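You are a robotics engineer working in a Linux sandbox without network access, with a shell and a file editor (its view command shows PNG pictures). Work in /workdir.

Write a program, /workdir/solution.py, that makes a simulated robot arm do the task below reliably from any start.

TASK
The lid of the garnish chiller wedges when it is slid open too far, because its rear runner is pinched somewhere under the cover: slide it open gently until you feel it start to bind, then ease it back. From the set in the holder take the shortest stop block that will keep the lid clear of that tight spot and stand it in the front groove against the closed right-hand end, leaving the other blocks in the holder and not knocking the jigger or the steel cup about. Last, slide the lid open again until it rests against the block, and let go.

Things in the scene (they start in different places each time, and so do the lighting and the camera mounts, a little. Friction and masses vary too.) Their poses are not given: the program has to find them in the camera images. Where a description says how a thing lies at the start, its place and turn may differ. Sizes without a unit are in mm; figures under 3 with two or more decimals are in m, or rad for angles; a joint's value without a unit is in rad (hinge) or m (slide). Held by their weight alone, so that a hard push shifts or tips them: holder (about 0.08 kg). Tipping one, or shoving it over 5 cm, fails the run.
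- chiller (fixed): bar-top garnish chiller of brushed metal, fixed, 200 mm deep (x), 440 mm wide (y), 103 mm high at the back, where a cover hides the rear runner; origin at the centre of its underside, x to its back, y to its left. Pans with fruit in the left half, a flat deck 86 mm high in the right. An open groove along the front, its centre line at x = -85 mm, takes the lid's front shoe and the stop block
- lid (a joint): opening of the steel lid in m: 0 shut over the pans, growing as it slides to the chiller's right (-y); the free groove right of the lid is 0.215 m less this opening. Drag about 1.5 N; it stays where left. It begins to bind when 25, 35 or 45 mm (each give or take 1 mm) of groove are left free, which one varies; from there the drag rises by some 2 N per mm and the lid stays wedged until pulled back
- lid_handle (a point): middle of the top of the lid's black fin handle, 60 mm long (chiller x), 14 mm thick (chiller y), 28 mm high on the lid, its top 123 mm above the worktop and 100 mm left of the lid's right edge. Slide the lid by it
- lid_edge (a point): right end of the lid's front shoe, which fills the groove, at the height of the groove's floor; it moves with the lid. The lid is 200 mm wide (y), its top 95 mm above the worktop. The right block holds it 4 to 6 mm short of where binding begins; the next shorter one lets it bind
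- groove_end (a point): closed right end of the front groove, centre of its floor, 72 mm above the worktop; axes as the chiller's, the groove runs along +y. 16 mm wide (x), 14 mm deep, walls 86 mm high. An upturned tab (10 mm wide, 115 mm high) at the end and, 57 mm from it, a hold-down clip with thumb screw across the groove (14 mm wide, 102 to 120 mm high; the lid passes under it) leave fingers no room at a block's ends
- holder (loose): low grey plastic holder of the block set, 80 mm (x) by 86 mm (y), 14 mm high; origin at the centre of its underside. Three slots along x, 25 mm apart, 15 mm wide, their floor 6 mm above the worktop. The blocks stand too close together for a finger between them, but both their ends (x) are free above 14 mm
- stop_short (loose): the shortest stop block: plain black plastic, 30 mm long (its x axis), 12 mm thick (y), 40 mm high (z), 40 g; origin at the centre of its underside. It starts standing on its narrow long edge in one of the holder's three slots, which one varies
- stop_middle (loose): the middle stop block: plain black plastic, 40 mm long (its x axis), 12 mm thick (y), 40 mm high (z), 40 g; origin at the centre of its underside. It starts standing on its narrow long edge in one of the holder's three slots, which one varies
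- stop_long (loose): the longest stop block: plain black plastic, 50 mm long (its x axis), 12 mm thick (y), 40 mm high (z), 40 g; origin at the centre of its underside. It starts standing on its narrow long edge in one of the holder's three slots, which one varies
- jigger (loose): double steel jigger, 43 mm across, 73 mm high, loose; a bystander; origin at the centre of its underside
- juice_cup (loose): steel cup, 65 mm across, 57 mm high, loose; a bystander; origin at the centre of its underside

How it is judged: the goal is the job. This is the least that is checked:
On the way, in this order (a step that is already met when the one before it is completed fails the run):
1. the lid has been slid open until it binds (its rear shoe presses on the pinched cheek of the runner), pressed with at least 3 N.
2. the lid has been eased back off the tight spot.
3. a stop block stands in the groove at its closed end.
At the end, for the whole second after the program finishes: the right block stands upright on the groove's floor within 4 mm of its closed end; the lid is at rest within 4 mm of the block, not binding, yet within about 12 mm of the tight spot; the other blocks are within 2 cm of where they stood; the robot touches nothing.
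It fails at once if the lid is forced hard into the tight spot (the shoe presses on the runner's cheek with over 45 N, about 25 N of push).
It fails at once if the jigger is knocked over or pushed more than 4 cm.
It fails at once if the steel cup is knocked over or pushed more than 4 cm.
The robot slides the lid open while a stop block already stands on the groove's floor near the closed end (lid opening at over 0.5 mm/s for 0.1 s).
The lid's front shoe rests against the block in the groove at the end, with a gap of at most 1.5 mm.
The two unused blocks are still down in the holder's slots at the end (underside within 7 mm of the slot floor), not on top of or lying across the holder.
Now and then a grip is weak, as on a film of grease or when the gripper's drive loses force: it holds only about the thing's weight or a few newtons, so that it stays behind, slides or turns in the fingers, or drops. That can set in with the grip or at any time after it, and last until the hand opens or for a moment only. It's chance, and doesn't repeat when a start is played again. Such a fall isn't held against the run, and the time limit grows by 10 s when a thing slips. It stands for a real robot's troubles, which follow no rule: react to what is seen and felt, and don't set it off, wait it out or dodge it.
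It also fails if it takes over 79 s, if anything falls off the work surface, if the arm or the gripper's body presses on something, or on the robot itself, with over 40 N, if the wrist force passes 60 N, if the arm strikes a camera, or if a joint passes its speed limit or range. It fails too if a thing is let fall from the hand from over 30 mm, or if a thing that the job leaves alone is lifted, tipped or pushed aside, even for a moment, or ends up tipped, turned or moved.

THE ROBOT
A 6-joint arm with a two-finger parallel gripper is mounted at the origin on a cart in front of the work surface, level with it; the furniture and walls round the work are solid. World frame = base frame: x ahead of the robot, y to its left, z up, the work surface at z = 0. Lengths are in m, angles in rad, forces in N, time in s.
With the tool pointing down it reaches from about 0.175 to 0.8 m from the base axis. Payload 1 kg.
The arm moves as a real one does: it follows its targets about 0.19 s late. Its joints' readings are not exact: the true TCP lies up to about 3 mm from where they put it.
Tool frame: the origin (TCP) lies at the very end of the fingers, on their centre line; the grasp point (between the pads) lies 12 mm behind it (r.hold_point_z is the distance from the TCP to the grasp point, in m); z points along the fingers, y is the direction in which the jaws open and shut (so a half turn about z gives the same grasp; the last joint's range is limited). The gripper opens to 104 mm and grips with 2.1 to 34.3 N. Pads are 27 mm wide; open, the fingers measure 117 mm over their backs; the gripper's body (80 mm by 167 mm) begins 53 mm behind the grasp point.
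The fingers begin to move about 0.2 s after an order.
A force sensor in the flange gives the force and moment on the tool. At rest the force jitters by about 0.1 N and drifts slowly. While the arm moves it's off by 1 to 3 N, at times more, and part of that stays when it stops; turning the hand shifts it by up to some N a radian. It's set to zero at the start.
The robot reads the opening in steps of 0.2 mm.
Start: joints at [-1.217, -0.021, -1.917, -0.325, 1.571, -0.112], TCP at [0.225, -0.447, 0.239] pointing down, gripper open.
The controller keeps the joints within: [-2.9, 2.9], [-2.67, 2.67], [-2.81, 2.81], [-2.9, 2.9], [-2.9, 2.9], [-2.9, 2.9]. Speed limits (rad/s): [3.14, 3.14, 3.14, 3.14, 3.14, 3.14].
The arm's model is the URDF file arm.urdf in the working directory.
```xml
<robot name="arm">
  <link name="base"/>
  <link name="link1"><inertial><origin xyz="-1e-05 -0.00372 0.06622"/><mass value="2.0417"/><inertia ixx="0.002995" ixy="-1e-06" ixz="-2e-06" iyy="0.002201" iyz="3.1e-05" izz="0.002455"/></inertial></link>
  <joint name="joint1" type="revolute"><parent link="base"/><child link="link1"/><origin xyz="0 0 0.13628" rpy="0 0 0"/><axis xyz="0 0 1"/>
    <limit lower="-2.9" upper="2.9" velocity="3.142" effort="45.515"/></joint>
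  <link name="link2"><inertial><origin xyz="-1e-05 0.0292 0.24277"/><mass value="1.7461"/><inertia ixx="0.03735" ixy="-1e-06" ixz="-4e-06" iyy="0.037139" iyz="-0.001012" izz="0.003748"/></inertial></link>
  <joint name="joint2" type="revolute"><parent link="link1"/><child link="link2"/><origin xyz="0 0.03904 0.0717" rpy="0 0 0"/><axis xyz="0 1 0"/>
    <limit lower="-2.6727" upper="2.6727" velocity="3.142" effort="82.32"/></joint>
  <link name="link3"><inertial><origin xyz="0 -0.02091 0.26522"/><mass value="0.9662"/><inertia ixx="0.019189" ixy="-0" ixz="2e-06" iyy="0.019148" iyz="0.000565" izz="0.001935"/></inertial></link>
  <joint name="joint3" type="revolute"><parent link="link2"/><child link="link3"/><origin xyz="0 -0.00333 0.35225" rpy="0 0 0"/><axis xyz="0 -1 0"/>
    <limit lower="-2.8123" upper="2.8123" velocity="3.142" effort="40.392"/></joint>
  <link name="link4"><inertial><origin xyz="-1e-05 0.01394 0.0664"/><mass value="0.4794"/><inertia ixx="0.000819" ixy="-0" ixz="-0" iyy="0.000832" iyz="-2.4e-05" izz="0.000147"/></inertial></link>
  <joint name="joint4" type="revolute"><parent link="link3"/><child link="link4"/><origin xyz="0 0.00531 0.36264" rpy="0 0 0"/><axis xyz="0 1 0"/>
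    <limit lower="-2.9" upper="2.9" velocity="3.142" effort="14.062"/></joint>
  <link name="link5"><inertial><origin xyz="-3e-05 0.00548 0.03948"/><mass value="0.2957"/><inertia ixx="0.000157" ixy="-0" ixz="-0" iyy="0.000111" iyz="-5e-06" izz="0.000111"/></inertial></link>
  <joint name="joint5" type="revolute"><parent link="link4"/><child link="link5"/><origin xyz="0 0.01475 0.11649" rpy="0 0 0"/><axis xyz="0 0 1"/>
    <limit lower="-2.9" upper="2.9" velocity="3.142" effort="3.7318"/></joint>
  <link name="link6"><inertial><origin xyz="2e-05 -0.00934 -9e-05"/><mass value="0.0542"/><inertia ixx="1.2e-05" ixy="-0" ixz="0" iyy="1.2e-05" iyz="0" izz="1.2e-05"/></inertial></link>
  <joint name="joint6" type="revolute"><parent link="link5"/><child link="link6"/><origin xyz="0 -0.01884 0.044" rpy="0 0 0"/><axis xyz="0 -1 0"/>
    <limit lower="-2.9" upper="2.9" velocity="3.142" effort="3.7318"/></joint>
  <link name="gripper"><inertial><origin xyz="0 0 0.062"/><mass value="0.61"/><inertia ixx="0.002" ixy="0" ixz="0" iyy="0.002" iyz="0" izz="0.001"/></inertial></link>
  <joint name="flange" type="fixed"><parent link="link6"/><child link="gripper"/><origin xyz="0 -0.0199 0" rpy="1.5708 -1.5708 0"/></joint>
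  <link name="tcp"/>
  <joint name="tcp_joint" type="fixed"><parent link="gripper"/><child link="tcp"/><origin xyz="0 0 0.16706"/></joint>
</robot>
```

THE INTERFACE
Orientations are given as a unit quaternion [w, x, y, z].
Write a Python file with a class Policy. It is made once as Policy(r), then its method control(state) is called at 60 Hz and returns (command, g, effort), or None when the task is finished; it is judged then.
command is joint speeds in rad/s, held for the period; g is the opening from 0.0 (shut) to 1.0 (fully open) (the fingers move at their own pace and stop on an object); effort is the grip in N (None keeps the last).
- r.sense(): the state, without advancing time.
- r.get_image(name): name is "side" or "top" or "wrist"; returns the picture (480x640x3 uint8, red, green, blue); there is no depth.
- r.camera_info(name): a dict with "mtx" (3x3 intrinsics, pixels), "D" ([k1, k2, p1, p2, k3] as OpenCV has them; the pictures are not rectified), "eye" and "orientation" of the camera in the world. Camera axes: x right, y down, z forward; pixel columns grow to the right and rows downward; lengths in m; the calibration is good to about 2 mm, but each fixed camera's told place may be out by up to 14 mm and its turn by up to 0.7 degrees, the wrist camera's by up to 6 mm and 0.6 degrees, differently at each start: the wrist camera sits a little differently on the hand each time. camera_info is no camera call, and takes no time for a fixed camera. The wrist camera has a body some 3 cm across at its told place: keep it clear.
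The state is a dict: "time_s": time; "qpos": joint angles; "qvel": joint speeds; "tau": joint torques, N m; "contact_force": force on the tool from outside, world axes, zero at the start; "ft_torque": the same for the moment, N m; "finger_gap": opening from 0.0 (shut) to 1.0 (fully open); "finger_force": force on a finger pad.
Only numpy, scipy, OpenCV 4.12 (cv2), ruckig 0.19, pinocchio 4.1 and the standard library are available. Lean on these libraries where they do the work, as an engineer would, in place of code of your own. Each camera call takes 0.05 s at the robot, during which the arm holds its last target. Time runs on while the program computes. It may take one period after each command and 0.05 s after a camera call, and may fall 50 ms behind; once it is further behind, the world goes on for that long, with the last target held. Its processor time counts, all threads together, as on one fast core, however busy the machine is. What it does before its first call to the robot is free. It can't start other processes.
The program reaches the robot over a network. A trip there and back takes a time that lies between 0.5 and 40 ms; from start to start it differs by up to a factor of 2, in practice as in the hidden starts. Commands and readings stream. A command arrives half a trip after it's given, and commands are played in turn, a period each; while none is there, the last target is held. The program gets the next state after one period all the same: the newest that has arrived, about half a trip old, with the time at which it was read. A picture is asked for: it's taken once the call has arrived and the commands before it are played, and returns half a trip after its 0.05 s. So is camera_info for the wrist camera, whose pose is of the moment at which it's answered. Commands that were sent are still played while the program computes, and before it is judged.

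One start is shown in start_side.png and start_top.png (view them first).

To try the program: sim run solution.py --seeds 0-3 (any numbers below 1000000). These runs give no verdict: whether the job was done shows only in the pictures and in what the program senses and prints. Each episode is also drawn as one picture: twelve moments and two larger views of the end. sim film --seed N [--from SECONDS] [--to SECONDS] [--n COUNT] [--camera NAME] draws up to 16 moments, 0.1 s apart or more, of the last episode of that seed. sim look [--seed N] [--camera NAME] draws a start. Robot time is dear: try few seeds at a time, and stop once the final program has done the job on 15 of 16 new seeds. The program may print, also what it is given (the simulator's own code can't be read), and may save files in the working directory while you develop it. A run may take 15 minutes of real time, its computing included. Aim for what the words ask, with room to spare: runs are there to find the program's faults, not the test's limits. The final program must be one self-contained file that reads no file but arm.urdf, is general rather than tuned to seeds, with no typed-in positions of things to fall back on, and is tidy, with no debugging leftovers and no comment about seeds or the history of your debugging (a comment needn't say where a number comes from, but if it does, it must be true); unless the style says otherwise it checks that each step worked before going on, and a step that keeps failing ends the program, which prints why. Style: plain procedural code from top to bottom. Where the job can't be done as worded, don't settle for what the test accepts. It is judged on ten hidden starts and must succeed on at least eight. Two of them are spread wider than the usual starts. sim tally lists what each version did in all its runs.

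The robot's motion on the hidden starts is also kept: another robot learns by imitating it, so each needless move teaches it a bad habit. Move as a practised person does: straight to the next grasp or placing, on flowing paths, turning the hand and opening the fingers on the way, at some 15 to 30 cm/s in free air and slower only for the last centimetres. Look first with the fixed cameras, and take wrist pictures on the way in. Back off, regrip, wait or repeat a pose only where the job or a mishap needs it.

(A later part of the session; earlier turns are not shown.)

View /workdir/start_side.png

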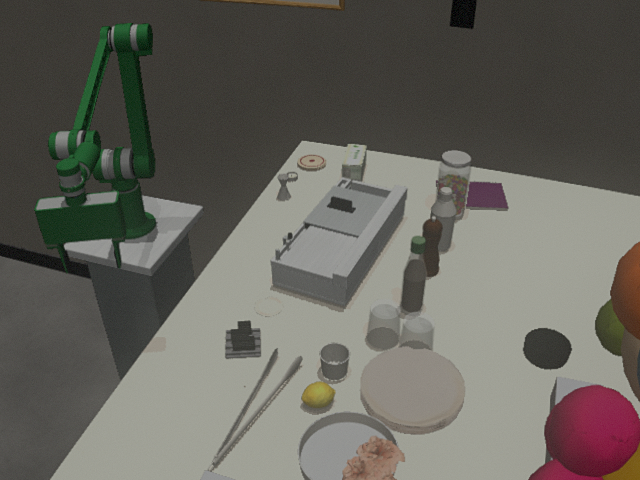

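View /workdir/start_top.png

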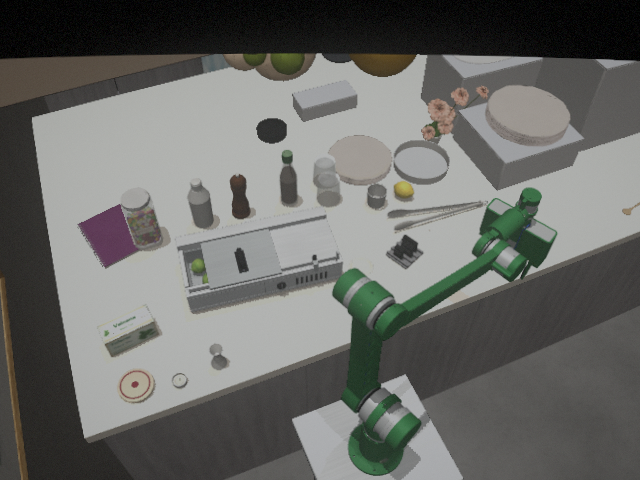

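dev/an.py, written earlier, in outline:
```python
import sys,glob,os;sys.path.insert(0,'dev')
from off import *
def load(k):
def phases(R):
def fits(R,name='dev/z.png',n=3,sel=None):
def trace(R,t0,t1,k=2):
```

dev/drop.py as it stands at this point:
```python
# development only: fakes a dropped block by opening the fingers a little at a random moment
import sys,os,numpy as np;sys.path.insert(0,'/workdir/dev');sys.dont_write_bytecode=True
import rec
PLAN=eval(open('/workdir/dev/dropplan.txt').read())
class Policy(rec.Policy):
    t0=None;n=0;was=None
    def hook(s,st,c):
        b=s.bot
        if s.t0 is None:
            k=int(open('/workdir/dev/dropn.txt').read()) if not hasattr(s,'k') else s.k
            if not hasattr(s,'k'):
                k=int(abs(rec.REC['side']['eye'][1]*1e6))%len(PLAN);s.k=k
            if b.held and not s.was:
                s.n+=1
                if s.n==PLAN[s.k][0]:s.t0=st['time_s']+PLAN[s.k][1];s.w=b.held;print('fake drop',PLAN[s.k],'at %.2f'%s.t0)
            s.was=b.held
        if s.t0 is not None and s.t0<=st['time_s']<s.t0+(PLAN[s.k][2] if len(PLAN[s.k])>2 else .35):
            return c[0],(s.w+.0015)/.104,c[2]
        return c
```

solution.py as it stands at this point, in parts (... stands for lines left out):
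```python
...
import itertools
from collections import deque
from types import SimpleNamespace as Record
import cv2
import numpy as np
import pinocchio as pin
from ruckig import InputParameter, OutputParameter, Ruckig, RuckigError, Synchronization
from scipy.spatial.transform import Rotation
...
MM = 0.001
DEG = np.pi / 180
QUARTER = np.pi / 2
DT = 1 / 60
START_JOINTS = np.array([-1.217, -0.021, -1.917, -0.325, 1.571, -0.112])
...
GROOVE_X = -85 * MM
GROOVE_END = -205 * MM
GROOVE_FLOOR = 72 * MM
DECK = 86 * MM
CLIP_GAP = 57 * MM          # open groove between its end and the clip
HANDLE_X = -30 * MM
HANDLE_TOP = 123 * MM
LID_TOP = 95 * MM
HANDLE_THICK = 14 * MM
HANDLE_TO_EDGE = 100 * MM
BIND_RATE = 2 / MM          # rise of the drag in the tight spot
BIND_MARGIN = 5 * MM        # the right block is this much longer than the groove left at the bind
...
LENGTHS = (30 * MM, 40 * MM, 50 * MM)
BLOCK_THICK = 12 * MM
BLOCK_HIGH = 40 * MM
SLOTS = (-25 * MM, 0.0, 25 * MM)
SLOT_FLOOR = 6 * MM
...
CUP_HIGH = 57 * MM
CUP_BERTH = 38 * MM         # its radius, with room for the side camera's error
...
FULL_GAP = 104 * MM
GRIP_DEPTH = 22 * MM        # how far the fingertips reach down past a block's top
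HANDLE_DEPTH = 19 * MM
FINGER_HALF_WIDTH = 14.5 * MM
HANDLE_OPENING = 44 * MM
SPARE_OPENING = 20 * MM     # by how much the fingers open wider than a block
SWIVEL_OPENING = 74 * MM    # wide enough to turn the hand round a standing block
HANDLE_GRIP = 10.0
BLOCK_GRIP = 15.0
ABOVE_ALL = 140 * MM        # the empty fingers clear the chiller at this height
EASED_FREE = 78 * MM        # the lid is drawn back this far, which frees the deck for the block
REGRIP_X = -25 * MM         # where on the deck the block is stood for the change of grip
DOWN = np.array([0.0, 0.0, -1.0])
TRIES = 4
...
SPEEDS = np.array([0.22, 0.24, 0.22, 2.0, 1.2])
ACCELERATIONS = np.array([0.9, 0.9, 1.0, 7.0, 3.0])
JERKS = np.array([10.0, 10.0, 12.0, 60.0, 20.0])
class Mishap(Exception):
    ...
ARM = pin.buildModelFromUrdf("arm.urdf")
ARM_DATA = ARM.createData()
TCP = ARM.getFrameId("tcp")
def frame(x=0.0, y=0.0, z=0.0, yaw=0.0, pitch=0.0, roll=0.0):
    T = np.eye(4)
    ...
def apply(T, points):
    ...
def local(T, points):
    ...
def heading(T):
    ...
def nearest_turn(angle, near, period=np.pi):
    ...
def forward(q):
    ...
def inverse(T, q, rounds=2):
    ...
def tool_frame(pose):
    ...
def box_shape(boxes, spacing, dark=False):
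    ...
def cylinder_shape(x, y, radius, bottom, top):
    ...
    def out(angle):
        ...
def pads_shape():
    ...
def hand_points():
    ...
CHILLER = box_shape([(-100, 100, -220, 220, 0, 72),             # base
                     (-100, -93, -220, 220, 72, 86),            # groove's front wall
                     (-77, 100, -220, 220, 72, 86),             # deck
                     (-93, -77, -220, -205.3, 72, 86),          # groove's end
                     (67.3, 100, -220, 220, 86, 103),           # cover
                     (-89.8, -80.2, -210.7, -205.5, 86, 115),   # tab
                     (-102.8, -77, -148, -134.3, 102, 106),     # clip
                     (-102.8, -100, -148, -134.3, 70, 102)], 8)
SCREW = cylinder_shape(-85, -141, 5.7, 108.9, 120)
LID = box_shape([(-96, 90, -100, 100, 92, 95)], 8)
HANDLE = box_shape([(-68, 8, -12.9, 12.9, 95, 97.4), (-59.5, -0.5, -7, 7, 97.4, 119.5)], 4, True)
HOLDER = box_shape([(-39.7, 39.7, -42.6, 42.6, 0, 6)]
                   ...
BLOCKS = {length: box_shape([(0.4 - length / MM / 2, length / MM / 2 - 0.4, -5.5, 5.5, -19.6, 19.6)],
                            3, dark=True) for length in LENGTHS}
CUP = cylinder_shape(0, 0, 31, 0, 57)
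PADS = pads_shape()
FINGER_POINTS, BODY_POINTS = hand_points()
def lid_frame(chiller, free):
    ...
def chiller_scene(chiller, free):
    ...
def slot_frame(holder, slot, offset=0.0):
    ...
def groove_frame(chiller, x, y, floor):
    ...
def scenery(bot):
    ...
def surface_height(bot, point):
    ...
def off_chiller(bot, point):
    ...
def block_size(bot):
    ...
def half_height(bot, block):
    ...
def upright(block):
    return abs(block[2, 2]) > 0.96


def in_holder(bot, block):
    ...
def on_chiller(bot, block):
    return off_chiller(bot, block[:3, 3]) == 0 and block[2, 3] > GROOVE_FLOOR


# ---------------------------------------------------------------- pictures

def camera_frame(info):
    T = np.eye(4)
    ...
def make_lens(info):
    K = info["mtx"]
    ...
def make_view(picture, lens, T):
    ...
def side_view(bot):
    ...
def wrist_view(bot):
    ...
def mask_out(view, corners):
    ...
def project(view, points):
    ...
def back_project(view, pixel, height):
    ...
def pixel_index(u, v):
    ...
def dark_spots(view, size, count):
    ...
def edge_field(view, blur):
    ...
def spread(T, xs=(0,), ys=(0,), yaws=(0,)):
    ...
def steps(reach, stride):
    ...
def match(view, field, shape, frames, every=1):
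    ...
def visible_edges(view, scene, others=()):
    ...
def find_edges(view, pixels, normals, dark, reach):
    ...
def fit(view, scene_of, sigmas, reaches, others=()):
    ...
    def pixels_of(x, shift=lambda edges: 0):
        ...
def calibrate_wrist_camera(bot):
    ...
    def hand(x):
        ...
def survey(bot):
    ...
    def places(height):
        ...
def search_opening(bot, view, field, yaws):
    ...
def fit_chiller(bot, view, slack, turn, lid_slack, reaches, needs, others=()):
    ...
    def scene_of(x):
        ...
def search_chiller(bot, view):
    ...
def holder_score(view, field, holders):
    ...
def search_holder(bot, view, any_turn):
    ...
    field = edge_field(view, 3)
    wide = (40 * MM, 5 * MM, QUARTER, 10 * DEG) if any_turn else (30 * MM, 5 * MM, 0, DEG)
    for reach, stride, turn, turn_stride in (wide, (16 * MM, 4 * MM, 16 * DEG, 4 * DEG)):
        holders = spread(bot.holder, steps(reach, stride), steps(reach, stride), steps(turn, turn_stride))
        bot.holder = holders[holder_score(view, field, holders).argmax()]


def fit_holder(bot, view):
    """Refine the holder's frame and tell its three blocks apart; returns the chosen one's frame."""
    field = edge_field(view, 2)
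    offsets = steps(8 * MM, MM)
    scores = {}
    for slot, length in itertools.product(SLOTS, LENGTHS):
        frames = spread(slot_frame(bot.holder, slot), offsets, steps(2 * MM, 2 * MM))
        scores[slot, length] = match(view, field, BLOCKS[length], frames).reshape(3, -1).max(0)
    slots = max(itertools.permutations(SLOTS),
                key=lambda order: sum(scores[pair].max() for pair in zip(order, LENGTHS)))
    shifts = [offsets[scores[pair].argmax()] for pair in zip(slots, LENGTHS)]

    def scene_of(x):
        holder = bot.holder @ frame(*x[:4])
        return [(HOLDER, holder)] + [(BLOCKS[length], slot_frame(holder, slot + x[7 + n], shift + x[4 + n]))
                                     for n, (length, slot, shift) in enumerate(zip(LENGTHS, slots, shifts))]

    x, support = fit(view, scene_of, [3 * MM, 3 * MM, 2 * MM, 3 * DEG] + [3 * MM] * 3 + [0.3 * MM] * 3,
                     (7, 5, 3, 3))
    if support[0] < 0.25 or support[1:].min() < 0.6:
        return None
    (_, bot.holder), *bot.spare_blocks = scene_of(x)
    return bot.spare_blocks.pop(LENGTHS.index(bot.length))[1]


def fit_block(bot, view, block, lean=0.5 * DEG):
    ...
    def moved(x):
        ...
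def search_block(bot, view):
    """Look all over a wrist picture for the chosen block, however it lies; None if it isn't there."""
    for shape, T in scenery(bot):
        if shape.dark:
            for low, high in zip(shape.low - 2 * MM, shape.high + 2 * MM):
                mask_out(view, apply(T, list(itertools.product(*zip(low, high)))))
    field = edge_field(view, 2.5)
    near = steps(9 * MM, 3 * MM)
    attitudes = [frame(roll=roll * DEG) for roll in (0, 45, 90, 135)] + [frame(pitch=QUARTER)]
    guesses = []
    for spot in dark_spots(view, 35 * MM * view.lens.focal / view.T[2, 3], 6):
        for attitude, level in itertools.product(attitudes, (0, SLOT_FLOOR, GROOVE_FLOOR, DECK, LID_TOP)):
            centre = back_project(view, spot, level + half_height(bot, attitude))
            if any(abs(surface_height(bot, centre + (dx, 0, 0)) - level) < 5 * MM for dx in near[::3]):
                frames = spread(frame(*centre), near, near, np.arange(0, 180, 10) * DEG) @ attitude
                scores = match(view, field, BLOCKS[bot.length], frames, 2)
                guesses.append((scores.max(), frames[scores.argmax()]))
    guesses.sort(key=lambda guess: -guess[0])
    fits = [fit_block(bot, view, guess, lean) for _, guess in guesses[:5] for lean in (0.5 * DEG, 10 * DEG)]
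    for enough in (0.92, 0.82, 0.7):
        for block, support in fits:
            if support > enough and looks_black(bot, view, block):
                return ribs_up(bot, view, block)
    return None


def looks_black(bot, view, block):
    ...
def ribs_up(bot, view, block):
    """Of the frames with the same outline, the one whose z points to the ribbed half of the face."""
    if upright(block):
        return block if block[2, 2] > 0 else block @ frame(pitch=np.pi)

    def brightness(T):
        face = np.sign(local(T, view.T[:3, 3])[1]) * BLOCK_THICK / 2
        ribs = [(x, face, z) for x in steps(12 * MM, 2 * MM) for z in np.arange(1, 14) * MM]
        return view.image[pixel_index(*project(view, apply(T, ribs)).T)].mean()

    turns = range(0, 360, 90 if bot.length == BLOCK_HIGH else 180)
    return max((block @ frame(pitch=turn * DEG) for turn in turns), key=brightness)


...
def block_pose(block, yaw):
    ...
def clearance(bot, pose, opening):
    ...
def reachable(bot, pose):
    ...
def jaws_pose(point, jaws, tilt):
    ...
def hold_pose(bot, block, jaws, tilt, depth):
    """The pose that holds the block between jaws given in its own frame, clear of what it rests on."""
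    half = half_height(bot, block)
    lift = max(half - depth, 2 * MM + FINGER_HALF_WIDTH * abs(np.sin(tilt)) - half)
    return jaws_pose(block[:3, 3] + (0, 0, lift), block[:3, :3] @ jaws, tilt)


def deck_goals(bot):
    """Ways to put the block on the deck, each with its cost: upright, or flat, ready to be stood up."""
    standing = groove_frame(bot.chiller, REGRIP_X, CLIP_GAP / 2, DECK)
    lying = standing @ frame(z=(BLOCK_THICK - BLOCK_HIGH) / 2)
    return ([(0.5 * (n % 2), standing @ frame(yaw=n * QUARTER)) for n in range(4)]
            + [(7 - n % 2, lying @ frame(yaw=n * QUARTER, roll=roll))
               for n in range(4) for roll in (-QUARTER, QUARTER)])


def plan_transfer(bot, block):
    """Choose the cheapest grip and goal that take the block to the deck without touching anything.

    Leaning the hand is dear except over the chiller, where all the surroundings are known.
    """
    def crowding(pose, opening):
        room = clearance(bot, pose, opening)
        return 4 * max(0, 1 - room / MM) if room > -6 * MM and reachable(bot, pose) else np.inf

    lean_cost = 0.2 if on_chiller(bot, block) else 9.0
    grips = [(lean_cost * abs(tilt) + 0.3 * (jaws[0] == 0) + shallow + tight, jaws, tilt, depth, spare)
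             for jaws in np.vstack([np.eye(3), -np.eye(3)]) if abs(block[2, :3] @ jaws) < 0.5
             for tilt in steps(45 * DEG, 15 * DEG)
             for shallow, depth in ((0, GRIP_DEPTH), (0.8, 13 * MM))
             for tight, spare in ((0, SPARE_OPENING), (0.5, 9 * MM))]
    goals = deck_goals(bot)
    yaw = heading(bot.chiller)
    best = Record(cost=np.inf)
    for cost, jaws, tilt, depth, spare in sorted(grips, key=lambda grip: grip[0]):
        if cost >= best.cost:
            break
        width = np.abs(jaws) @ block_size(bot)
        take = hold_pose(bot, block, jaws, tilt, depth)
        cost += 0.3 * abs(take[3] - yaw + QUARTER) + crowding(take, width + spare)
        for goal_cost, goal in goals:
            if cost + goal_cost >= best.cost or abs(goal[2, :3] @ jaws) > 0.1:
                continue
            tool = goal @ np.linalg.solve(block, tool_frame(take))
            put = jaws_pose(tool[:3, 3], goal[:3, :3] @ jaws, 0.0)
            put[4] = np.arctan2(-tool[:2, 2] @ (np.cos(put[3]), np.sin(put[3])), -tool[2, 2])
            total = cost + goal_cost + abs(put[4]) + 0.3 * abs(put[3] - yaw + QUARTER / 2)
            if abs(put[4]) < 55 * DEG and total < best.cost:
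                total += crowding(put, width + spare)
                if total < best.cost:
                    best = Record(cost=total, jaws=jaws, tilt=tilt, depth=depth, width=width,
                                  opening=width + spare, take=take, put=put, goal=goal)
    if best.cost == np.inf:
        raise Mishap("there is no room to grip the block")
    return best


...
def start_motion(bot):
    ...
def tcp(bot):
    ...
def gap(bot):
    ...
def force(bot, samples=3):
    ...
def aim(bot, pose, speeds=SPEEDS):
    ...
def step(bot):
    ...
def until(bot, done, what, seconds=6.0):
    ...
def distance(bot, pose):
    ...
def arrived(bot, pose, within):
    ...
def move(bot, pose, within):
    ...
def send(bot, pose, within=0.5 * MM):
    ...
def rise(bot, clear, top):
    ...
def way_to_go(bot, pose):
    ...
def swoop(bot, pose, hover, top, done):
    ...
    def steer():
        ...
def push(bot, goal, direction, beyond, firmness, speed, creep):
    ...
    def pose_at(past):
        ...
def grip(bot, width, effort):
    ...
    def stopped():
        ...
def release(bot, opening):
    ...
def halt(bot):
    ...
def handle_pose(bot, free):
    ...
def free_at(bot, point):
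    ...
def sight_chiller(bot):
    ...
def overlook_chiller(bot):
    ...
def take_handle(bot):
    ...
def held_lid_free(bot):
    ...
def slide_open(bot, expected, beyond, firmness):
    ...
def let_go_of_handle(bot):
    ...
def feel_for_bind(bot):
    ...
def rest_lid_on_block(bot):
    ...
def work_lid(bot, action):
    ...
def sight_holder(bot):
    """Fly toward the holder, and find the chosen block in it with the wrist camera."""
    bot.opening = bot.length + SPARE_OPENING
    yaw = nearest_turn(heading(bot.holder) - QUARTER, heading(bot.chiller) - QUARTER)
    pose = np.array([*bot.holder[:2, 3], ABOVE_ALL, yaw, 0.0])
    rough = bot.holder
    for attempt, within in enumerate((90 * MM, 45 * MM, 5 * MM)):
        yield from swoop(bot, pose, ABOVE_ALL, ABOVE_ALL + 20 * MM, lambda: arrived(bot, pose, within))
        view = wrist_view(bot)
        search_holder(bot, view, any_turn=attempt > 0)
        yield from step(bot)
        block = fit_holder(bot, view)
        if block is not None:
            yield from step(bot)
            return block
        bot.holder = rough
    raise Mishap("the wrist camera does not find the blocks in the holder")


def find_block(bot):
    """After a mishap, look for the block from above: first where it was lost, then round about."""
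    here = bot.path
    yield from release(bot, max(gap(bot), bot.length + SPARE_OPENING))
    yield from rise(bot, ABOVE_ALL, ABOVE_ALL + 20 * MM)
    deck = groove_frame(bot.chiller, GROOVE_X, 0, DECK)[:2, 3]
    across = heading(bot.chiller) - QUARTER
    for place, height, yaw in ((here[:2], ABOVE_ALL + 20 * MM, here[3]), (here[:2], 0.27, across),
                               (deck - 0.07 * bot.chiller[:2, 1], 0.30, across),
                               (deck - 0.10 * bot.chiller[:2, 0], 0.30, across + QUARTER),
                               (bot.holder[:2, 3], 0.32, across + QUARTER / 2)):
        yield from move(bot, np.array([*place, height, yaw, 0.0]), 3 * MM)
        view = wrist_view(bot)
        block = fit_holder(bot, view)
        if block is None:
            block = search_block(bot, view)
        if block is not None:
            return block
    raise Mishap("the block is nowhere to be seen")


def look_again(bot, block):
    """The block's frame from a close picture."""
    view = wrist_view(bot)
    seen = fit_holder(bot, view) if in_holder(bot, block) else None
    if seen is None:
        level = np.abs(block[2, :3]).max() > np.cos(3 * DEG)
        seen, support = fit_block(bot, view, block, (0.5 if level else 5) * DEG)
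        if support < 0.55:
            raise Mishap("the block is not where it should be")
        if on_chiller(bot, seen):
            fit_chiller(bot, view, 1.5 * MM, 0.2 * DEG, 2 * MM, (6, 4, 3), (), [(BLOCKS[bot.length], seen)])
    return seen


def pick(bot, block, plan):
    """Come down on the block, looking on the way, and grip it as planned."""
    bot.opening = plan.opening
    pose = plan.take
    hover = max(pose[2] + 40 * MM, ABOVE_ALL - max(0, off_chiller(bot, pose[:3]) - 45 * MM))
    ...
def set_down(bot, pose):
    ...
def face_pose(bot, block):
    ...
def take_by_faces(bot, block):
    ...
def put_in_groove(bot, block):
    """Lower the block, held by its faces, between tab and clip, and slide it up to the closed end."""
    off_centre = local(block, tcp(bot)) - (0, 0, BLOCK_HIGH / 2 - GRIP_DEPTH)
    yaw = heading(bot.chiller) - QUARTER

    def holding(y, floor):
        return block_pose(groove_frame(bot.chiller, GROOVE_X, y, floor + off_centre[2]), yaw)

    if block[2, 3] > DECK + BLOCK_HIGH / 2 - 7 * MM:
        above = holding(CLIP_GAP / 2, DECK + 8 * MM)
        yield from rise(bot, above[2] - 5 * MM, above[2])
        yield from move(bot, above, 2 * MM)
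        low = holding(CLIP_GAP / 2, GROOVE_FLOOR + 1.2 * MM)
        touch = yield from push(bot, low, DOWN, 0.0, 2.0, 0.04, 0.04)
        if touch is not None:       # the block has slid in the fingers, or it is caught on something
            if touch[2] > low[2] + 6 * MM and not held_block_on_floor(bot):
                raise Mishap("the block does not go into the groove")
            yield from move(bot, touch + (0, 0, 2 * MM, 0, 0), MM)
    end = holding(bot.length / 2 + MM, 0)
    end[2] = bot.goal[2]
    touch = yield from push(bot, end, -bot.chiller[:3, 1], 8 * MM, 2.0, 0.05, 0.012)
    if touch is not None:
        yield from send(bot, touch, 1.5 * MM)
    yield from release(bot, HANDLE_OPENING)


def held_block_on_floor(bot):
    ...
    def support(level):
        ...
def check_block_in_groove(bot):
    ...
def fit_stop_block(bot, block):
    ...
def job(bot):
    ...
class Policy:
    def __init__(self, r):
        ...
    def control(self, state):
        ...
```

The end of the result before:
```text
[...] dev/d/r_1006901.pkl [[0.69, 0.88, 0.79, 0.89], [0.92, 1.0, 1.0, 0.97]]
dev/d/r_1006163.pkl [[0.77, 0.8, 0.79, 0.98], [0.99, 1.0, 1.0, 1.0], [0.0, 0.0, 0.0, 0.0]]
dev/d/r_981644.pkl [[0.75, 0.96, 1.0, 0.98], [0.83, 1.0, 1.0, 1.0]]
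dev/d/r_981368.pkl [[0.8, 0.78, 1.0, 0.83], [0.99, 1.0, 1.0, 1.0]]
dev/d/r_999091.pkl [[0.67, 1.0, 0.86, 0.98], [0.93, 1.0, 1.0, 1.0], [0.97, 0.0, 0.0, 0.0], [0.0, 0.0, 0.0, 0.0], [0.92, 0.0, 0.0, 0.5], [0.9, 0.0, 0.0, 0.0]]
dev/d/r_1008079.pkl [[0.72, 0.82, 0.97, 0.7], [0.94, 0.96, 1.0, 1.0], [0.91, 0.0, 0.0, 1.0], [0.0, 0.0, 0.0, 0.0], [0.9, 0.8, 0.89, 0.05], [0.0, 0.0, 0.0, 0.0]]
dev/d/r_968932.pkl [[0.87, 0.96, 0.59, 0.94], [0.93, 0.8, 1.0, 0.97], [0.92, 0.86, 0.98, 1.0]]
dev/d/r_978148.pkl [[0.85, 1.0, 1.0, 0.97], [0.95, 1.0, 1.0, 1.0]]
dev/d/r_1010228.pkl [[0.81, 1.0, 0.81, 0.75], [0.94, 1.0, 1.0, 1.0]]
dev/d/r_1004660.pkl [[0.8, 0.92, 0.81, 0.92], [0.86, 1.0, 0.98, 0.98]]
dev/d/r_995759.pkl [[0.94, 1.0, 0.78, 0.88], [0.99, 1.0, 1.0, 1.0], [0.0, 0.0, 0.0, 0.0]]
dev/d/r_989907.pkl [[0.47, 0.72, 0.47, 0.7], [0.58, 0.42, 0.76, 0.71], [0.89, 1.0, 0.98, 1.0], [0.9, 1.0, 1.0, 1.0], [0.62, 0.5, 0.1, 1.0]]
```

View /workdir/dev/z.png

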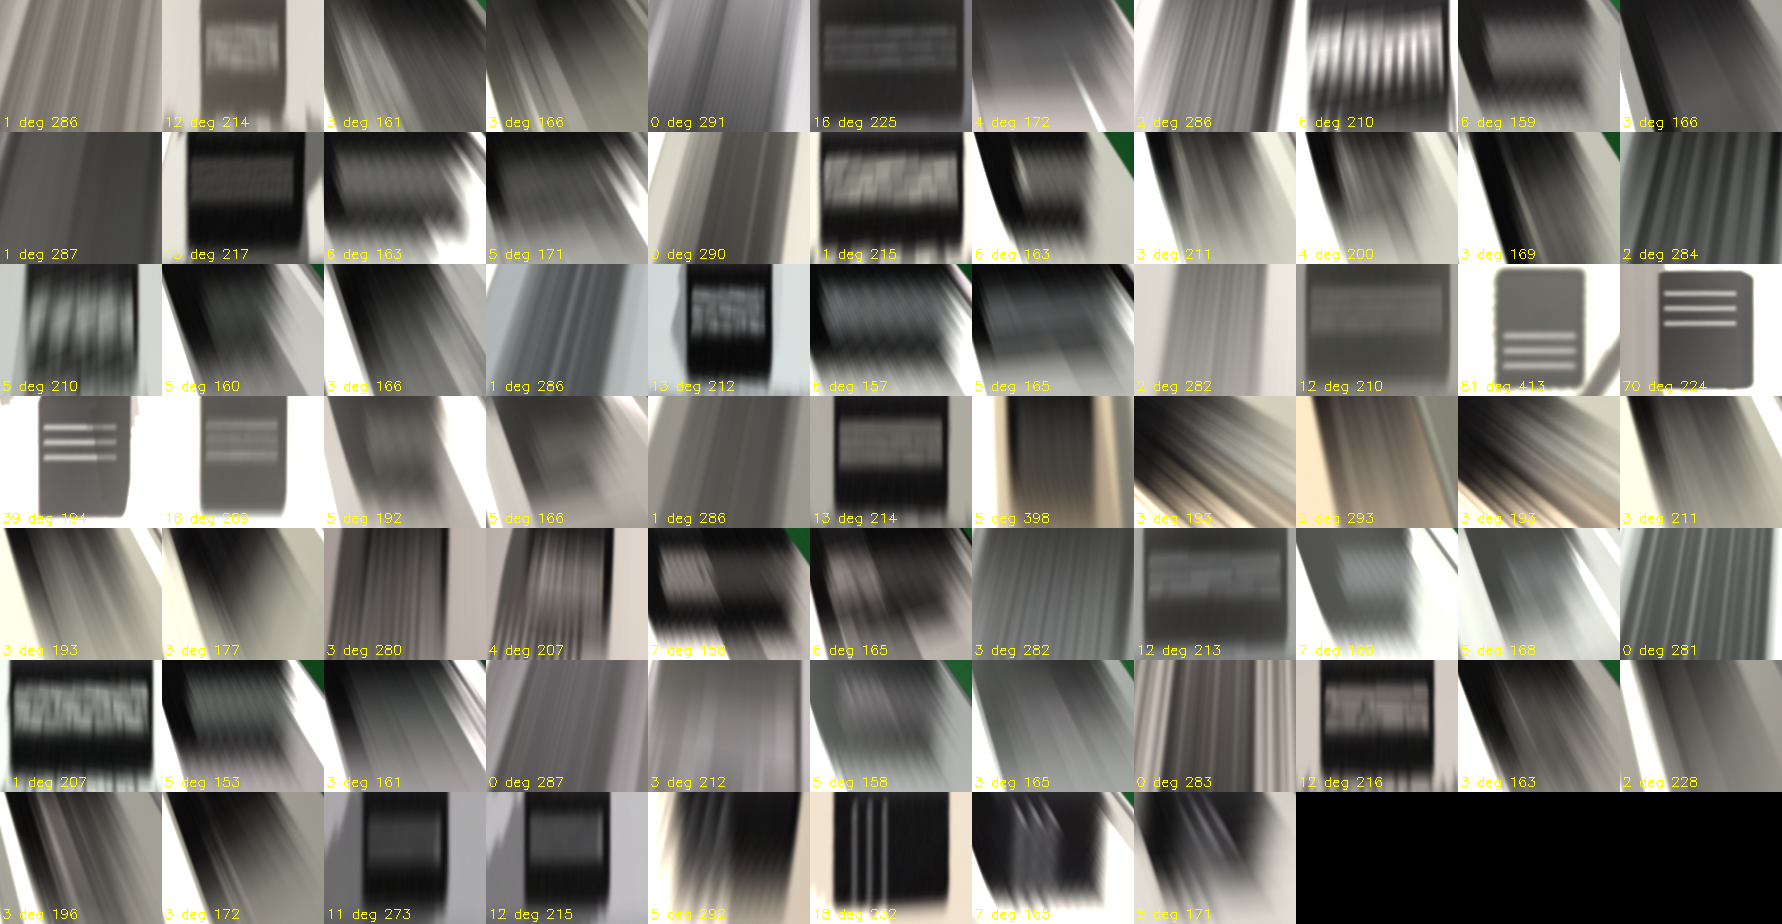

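```bash
cd /workdir && python3 - <<'E'
s=open('solution.py').read()
def rep(a,b):
    global s
    assert s.count(a)==1,(s.count(a),a)
    s=s.replace(a,b)
rep("    return abs(block[2, 2]) > 0.96\n","    return block[2, 2] > 0.96\n")
rep('''    return off_chiller(bot, block[:3, 3]) == 0 and block[2, 3] > GROOVE_FLOOR
''','''    return off_chiller(bot, block[:3, 3]) == 0 and block[2, 3] > GROOVE_FLOOR


def in_groove(bot, block):
    return on_chiller(bot, block) and block[2, 3] - half_height(bot, block) < (GROOVE_FLOOR + DECK) / 2
''')
rep("    if block[2, 3] > DECK + BLOCK_HIGH / 2 - 7 * MM:\n","    if not in_groove(bot, block):\n")
rep("                return ribs_up(bot, view, block)\n","                return block\n")
rep('''    if upright(block):
        return block if block[2, 2] > 0 else block @ frame(pitch=np.pi)

''','')
rep('''    (_, bot.holder), *bot.spare_blocks = scene_of(x)
''','''    x[2] = -bot.holder[2, 3]        # it stands on the worktop; the fit's height took up timing errors
    (_, bot.holder), *bot.spare_blocks = scene_of(x)
''')
a=s.index("def deck_goals");b=s.index("def plan_transfer")
s=s[:a]+'''def deck_goals(bot):
    """Ways to put the block on the deck, each with its cost: the further from upright, the dearer.

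    It had best stand parallel to the groove, or else lie so that it can be turned up along the groove.
    """
    place = groove_frame(bot.chiller, REGRIP_X, CLIP_GAP / 2, DECK - BLOCK_HIGH / 2)
    goals = []
    for R in Rotation.create_group("O").as_matrix().round():
        T = np.eye(4)
        T[:3, :3], T[2, 3] = R, half_height(bot, R)
        goals.append((6 * (1 - R[2, 2]) + 0.5 * abs(R[2, 2] * R[1, 0]) - abs(R[0, 2]), place @ T))
    return sorted(goals, key=lambda goal: goal[0])


'''+s[b:]
rep('''        block = fit_holder(bot, view)
        if block is None:
            block = search_block(bot, view)
        if block is not None:
            return block
    raise Mishap("the block is nowhere to be seen")
''','''        block = fit_holder(bot, view)
        if block is not None:
            return block
        block = search_block(bot, view)
        if block is not None:
            return block if in_groove(bot, block) else (yield from tell_way_up(bot, view, block))
    raise Mishap("the block is nowhere to be seen")


def tell_way_up(bot, view, block):
    """See by its ribs which way up a fallen block is, looking from aside if its face is seen edge-on."""
    centre, height = block[:3, 3], ABOVE_ALL + 20 * MM

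    def beside(normal):
        point = centre[:2] + 0.45 * (height - centre[2]) * normal[:2]
        return jaws_pose((*point, height), np.cross(DOWN, normal), 0.0)

    def trouble(normal):
        hidden = surface_height(bot, centre + 30 * MM * normal) > centre[2]
        return abs(beside(normal)[3] - bot.path[3]) + 10 * hidden + 20 * (not reachable(bot, beside(normal)))

    eye = local(block, view.T[:3, 3])
    if abs(eye[1]) < np.sin(13 * DEG) * np.linalg.norm(eye):
        yield from move(bot, beside(min(block[:3, 1], -block[:3, 1], key=trouble)), 3 * MM)
        view = wrist_view(bot)
        block, _ = fit_block(bot, view, block)
    return ribs_up(bot, view, block)
''')
open('solution.py','w').write(s)
import numpy as np
print(np.cross([0,0,-1],[1,0,0]))
E
export OMP_NUM_THREADS=1 OPENBLAS_NUM_THREADS=1
python3 - <<'E'
import sys,time;sys.path.insert(0,'dev')
from an import *
R=load('989907')
f=[f for f in R['fits'] if f['who']=='fit_holder'][3]
for L in S.LENGTHS:
  bot=S.Record(chiller=R['bot']['chiller'],free=.075,holder=R['bot']['holder'],spare_blocks=[],length=L,cup=None)
  l=[l for l in R['log'] if l['st']['time_s']>14.2][0];bot.q=l['q'];bot.path=l['ref']
  for name,T in (('table up',S.frame(.58,-.22,0,1)),('table end',S.frame(.58,-.22,0,1,S.QUARTER)),('table down',S.frame(.58,-.22,0,1,np.pi)),('table flat',S.frame(.58,-.22,0,1,0,S.QUARTER))):
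    T[2,3]=S.half_height(bot,T);out=[]
    for k in range(4):
        t=time.process_time();p=S.plan_transfer(bot,T);out.append((p.jaws.astype(int).tolist(),round(np.degrees(p.tilt)),round(np.degrees(p.put[4])),round(p.cost,1),round(1000*(time.process_time()-t))));T=p.goal
        if S.upright(T):break
    print(L,name,out)
E
```

```text
[ 0 -1  0]
0.03 table up [([-1, 0, 0], 0, 0, np.float64(1.4), 43)]
0.03 table end [([0, 1, 0], 15, 15, np.float64(8.3), 170), ([0, 1, 0], -45, 45, np.float64(1.5), 112)]
0.03 table down [([1, 0, 0], 0, 0, np.float64(13.4), 219), ([0, 1, 0], -45, 45, np.float64(6.5), 198), ([0, 1, 0], -45, 45, np.float64(1.5), 116)]
0.03 table flat [([0, 0, -1], 15, 15, np.float64(8.3), 182), ([1, 0, 0], -45, 45, np.float64(1.2), 100)]
0.04 table up [([-1, 0, 0], 0, 0, np.float64(1.4), 34)]
0.04 table end [([0, 0, -1], 0, 0, np.float64(6.7), 136), ([0, 1, 0], -45, 45, np.float64(1.5), 94)]
0.04 table down [([1, 0, 0], 0, 0, np.float64(13.4), 187), ([0, 1, 0], -45, 45, np.float64(6.5), 158), ([0, 1, 0], -45, 45, np.float64(1.5), 96)]
0.04 table flat [([0, 0, -1], 15, 15, np.float64(8.3), 156), ([1, 0, 0], -45, 45, np.float64(1.2), 96)]
0.05 table up [([-1, 0, 0], 0, 0, np.float64(1.4), 30)]
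0.05 table end [([0, 0, -1], 0, 0, np.float64(5.9), 120), ([0, 1, 0], -45, 45, np.float64(1.5), 88)]
0.05 table down [([1, 0, 0], 0, 0, np.float64(13.4), 189), ([0, 1, 0], -45, 45, np.float64(6.5), 158), ([0, 1, 0], -45, 45, np.float64(1.5), 91)]
0.05 table flat [([0, 0, -1], 15, 15, np.float64(8.3), 156), ([1, 0, 0], -45, 45, np.float64(1.2), 99)]
```

```bash
cd /workdir && export OMP_NUM_THREADS=1 OPENBLAS_NUM_THREADS=1; sim run dev/drop.py --seeds 11 2>&1 | tail -20; python3 - <<'E'
import sys;sys.path.insert(0,'dev')
import an
R=an.load('-1');an.phases(R);an.best(R,'dev/z2.png',4,6)
E
```

View /workdir/dev/z2.png

```text
seed 11: ran (42.56 s, 1.2 s of it while the program computed)
  peaks (forces smoothed over 0.04 s; joint_speed as a share of its limit): {'wrist_N': 14.15, 'joint_speed': 0.64}
  printed:
    the lid binds with 34.6 mm of groove free: taking the 40 mm block
    fake drop (2, 0.55) at 12.40
    trying the block again: the fingers lost their hold
    the lid rests on the block with 40.0 mm of groove free
    done
    weak/lost from 12.62 to 13.00 (24 ticks) ['fit_stop_block/set_down/swoop']
    min supports [('brate', 0.95), ('chill', 0.65), ('chill', 0.7), ('chill', 0.52), ('holde', 0.47), ('holde', 0.54), ('holde', 0.98), ('holde', 1.0), ('holde', 0.11), ('block', 0.98), ('block', 1.0), ('block', 0.98), ('block', 1.0), ('block', 0.34)]
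    rec r_989907
seed 11 drawn, picture: /workdir/pics/film_22_11.png
1 run
  0.00 sight_chiller/swoop [ 224.1 -444.5  235.1] [0. 0. 0.] gap 104.0
  2.82 work_lid/take_handle/swoop [572.4  30.1 229.5] [ 4.3 -1.5  1.2] gap 44.0
  3.88 work_lid/take_handle/grip [637.5 141.7 109.1] [2.  1.3 0.1] gap 44.0
  4.29 work_lid/feel_for_bind/slide_open/push [637.9 136.6 102.4] [2.5 0.7 0.9] gap 13.9
  6.72 work_lid/feel_for_bind/move [609.8 -12.2 102.3] [6.6 6.2 3.9] gap 14.1
  7.39 work_lid/feel_for_bind/let_go_of_handle/release [616.   20.4 102.1] [ 3.5 -0.7  3.6] gap 14.1
  7.62 work_lid/feel_for_bind/let_go_of_handle/rise [617.1  30.9 101.2] [ 1.5 -0.2  1.3] gap 16.0
  7.91 sight_holder/swoop [615.3  34.9 102.4] [ 1.7 -0.3 -1. ] gap 43.8
  9.49 sight_holder [ 501.6 -260.   160.4] [ 1.4  1.1 -1. ] gap 60.0
  9.57 sight_holder/swoop [ 494.4 -277.8  160.5] [-0.1 -0.6 -0.1] gap 60.0
  9.68 sight_holder [ 485.5 -299.   160.5] [ 0.8 -0.3 -0.6] gap 60.0
  9.89 sight_holder/swoop [ 477.1 -320.6  159.8] [-1.4 -0.4  0.6] gap 60.0
 10.28 sight_holder [ 474.8 -328.9  144.5] [ 0.3 -0.5  0.8] gap 60.0
 10.45 fit_stop_block/pick/swoop [ 474.6 -329.2  141. ] [-0.3  0.5  0.4] gap 60.0
 11.48 fit_stop_block/pick/grip [ 470.7 -323.5   27.4] [-0.7  0.3  0.4] gap 60.0
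 11.85 fit_stop_block/set_down/rise [ 470.7 -324.4   24.4] [-0.8  0.4  1.6] gap 40.0
 12.20 fit_stop_block/set_down/swoop [ 468.7 -323.4   33.6] [-0.1 -0.3 -1.1] gap 40.0
 13.02 fit_stop_block/halt [ 534.5 -218.4  155.3] [ 0.8 -1.6  1.6] gap 33.5
 13.80 fit_stop_block/find_block/release [ 570.1 -158.9  156.2] [1.1 1.5 1. ] gap 0.4
 14.03 fit_stop_block/find_block/move [ 562.6 -171.5  156.5] [1.7 0.9 0.6] gap 2.5
 14.22 fit_stop_block/find_block/tell_way_up/move [ 562.2 -171.4  157.2] [1.9 0.4 0.2] gap 48.0
 15.38 fit_stop_block/pick/swoop [ 639.4 -265.4  161.1] [1.1 0.6 0. ] gap 60.0
 17.48 fit_stop_block/pick/grip [ 591.9 -228.6   30.2] [-1.9  1.6  0.8] gap 32.0
 17.84 fit_stop_block/set_down/rise [ 591.5 -229.1   26.9] [-2.2  1.6  0.7] gap 12.0
 18.51 fit_stop_block/set_down/swoop [ 590.8 -227.7   96.4] [-3.2  1.4 -1.3] gap 12.0
 19.21 fit_stop_block/set_down/push [ 595.3 -148.1  164.8] [-1.4  2.1  1.3] gap 12.0
 20.16 fit_stop_block/set_down/release [ 595.6 -116.   112.7] [-1.9  0.8  0.9] gap 12.0
 20.39 fit_stop_block/find_block/release [ 596.1 -115.8  112.4] [-1.4  0.5  1. ] gap 14.1
 20.41 fit_stop_block/find_block/rise [ 595.8 -115.6  112. ] [-1.3  0.   0.5] gap 16.6
 20.69 fit_stop_block/find_block/move [ 593.3 -115.   114.2] [-1.5  0.7 -1.2] gap 62.1
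 21.12 fit_stop_block/find_block/tell_way_up/move [ 595.2 -115.3  157.3] [-1.4  1.2  0.1] gap 60.0
 22.72 fit_stop_block/pick/swoop [ 620.3 -119.6  162.1] [2.  0.8 0. ] gap 60.0
 24.59 fit_stop_block/pick/grip [ 596.6 -114.1  106.3] [-2.3 -2.3 -2.2] gap 32.0
 24.96 fit_stop_block/set_down/rise [ 596.3 -113.4  103.2] [-2.7 -3.4 -2.3] gap 12.0
 25.19 fit_stop_block/set_down/swoop [ 595.5 -112.9  103.2] [-1.8 -3.8 -3.3] gap 12.0
 26.73 fit_stop_block/set_down/push [ 595.3 -112.9  131.5] [-1.1  4.   0.6] gap 12.0
 27.71 fit_stop_block/set_down/release [ 595.7 -116.8  104.4] [-1.1  6.1  1.8] gap 12.0
 27.94 fit_stop_block/find_block/release [ 595.9 -116.7  103.6] [-0.4  6.5 -0.3] gap 14.1
 27.96 fit_stop_block/find_block/rise [ 595.4 -116.7  103.2] [-1.3  5.7  0.2] gap 16.6
 28.29 fit_stop_block/find_block/move [ 592.9 -118.   111.2] [-1.5  6.8 -0.9] gap 60.8
 29.66 fit_stop_block/find_block/tell_way_up/move [ 594.7 -119.4  160.1] [-1.6  1.   0.2] gap 60.0
 31.18 fit_stop_block/take_by_faces/swoop [ 619.7 -117.8  160.8] [1.3 0.9 0.5] gap 60.0
 32.52 fit_stop_block/take_by_faces/move [ 599.1 -112.7  141.1] [-1.6  0.9  0.3] gap 32.0
 32.86 fit_stop_block/take_by_faces/grip [ 597.5 -112.7  107.6] [-1.9  1.1  0.4] gap 32.0
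 33.23 fit_stop_block/put_in_groove/rise [ 597.4 -113.2  103.6] [-1.9  1.3  0.8] gap 12.0
 33.34 fit_stop_block/put_in_groove/move [ 597.4 -113.2  103.6] [-2.   1.2  1.1] gap 12.0
 34.17 fit_stop_block/put_in_groove/push [ 537.6 -103.5  110. ] [-1.3  0.6 -0.4] gap 12.0
 36.06 fit_stop_block/put_in_groove/send [ 534.2 -112.4   89.6] [-2.3  4.1  2.7] gap 12.0
 36.24 fit_stop_block/put_in_groove/release [ 534.2 -112.4   89.6] [-3.5  7.2  4.6] gap 12.0
 36.48 fit_stop_block/check_block_in_groove/rise [ 533.5 -114.3   89.5] [-1.8  0.6  0.6] gap 14.1
 36.79 work_lid/take_handle/swoop [ 532.4 -113.    95.5] [-1.3 -0.1 -0.6] gap 44.0
 38.42 work_lid/take_handle/grip [617.7  31.7 112.6] [ 2.4 -0.7  0.1] gap 44.0
 38.84 work_lid/rest_lid_on_block/slide_open/push [617.4  30.  103.7] [0.2 1.  2.6] gap 13.9
 39.99 work_lid/rest_lid_on_block/send [611.5  -5.4 103.3] [1.3 6.5 4.8] gap 14.1
 40.19 work_lid/rest_lid_on_block/let_go_of_handle/release [611.5  -5.4 103.3] [4.2 8.7 2.9] gap 14.1
 40.42 work_lid/rest_lid_on_block/let_go_of_handle/rise [610.9  -6.2 102.9] [1.6 1.4 0.9] gap 16.2
 40.69 work_lid/rest_lid_on_block/move [608.6  -7.8 103.9] [ 2.4  1.1 -0.4] gap 43.8
slow ticks [(0.0, 700), (2.8, 71), (3.6, 29), (9.5, 31), (9.6, 21), (9.7, 246), (9.9, 31), (10.3, 188), (10.4, 31), (10.4, 15), (11.0, 42), (14.2, 295), (15.4, 163), (17.0, 26), (21.1, 319), (22.7, 148), (24.0, 29), (29.7, 280), (31.2, 24), (32.5, 29), (36.8, 24), (38.1, 27)]
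6 t 10.3 fit_holder [0.9] [ 470.  -324.6   -1.1] [0. 0. 1.]
7 t 11.0 fit_holder [0.9] [ 470.2 -324.4   -4.3] [0. 0. 1.]
8 t 14.2 fit_block [0.87, 0.98, 1.0, 0.98, 1.0, 0.34, 0.34, 0.34, 0.34, 0.31, 0.33] [ 590.5 -229.    18.3] [ 0.01 -0.02  1.  ]
9 t 15.4 fit_block [1.0] [ 590.8 -228.4   19.4] [-0. -0.  1.]
10 t 17.0 fit_block [0.95] [ 591.4 -228.3   19.4] [ 1. -0.  0.]
11 t 21.1 fit_block [0.0, 1.0, 1.0, 1.0, 1.0, 0.31, 0.38, 0.0, 0.0, 0.26, 0.26] [ 596.2 -115.1  105.9] [-1.   -0.01  0.  ]
12 t 22.7 fit_block [1.0] [ 595.6 -115.5  105.4] [-1.  0. -0.]
13 t 24.0 fit_block [1.0, 0.44] [ 596.  -113.1  104.7] [ 1.  0. -0.]
14 t 29.7 fit_block [0.0, 1.0, 1.0, 1.0, 1.0, 0.29, 0.38, 0.0, 0.0, 0.26, 0.28] [ 597.  -112.9  105.9] [-1. -0.  0.]
15 t 31.2 fit_block [1.0] [ 596.4 -113.4  105.4] [-1.  0. -0.]
16 t 32.5 fit_block [0.95, 0.7] [ 597.  -113.1  105.2] [-0. -0.  1.]
17 t 36.8 fit_block [0.93] [ 533.7 -111.4   90.6] [0.   0.02 1.  ]
18 t 38.1 fit_chiller [0.75] [651.8  53.2  -0.9] [0. 0. 1.]
19 t 41.1 fit_chiller [0.86] [651.7  53.2  -0.5] [0. 0. 1.]
```

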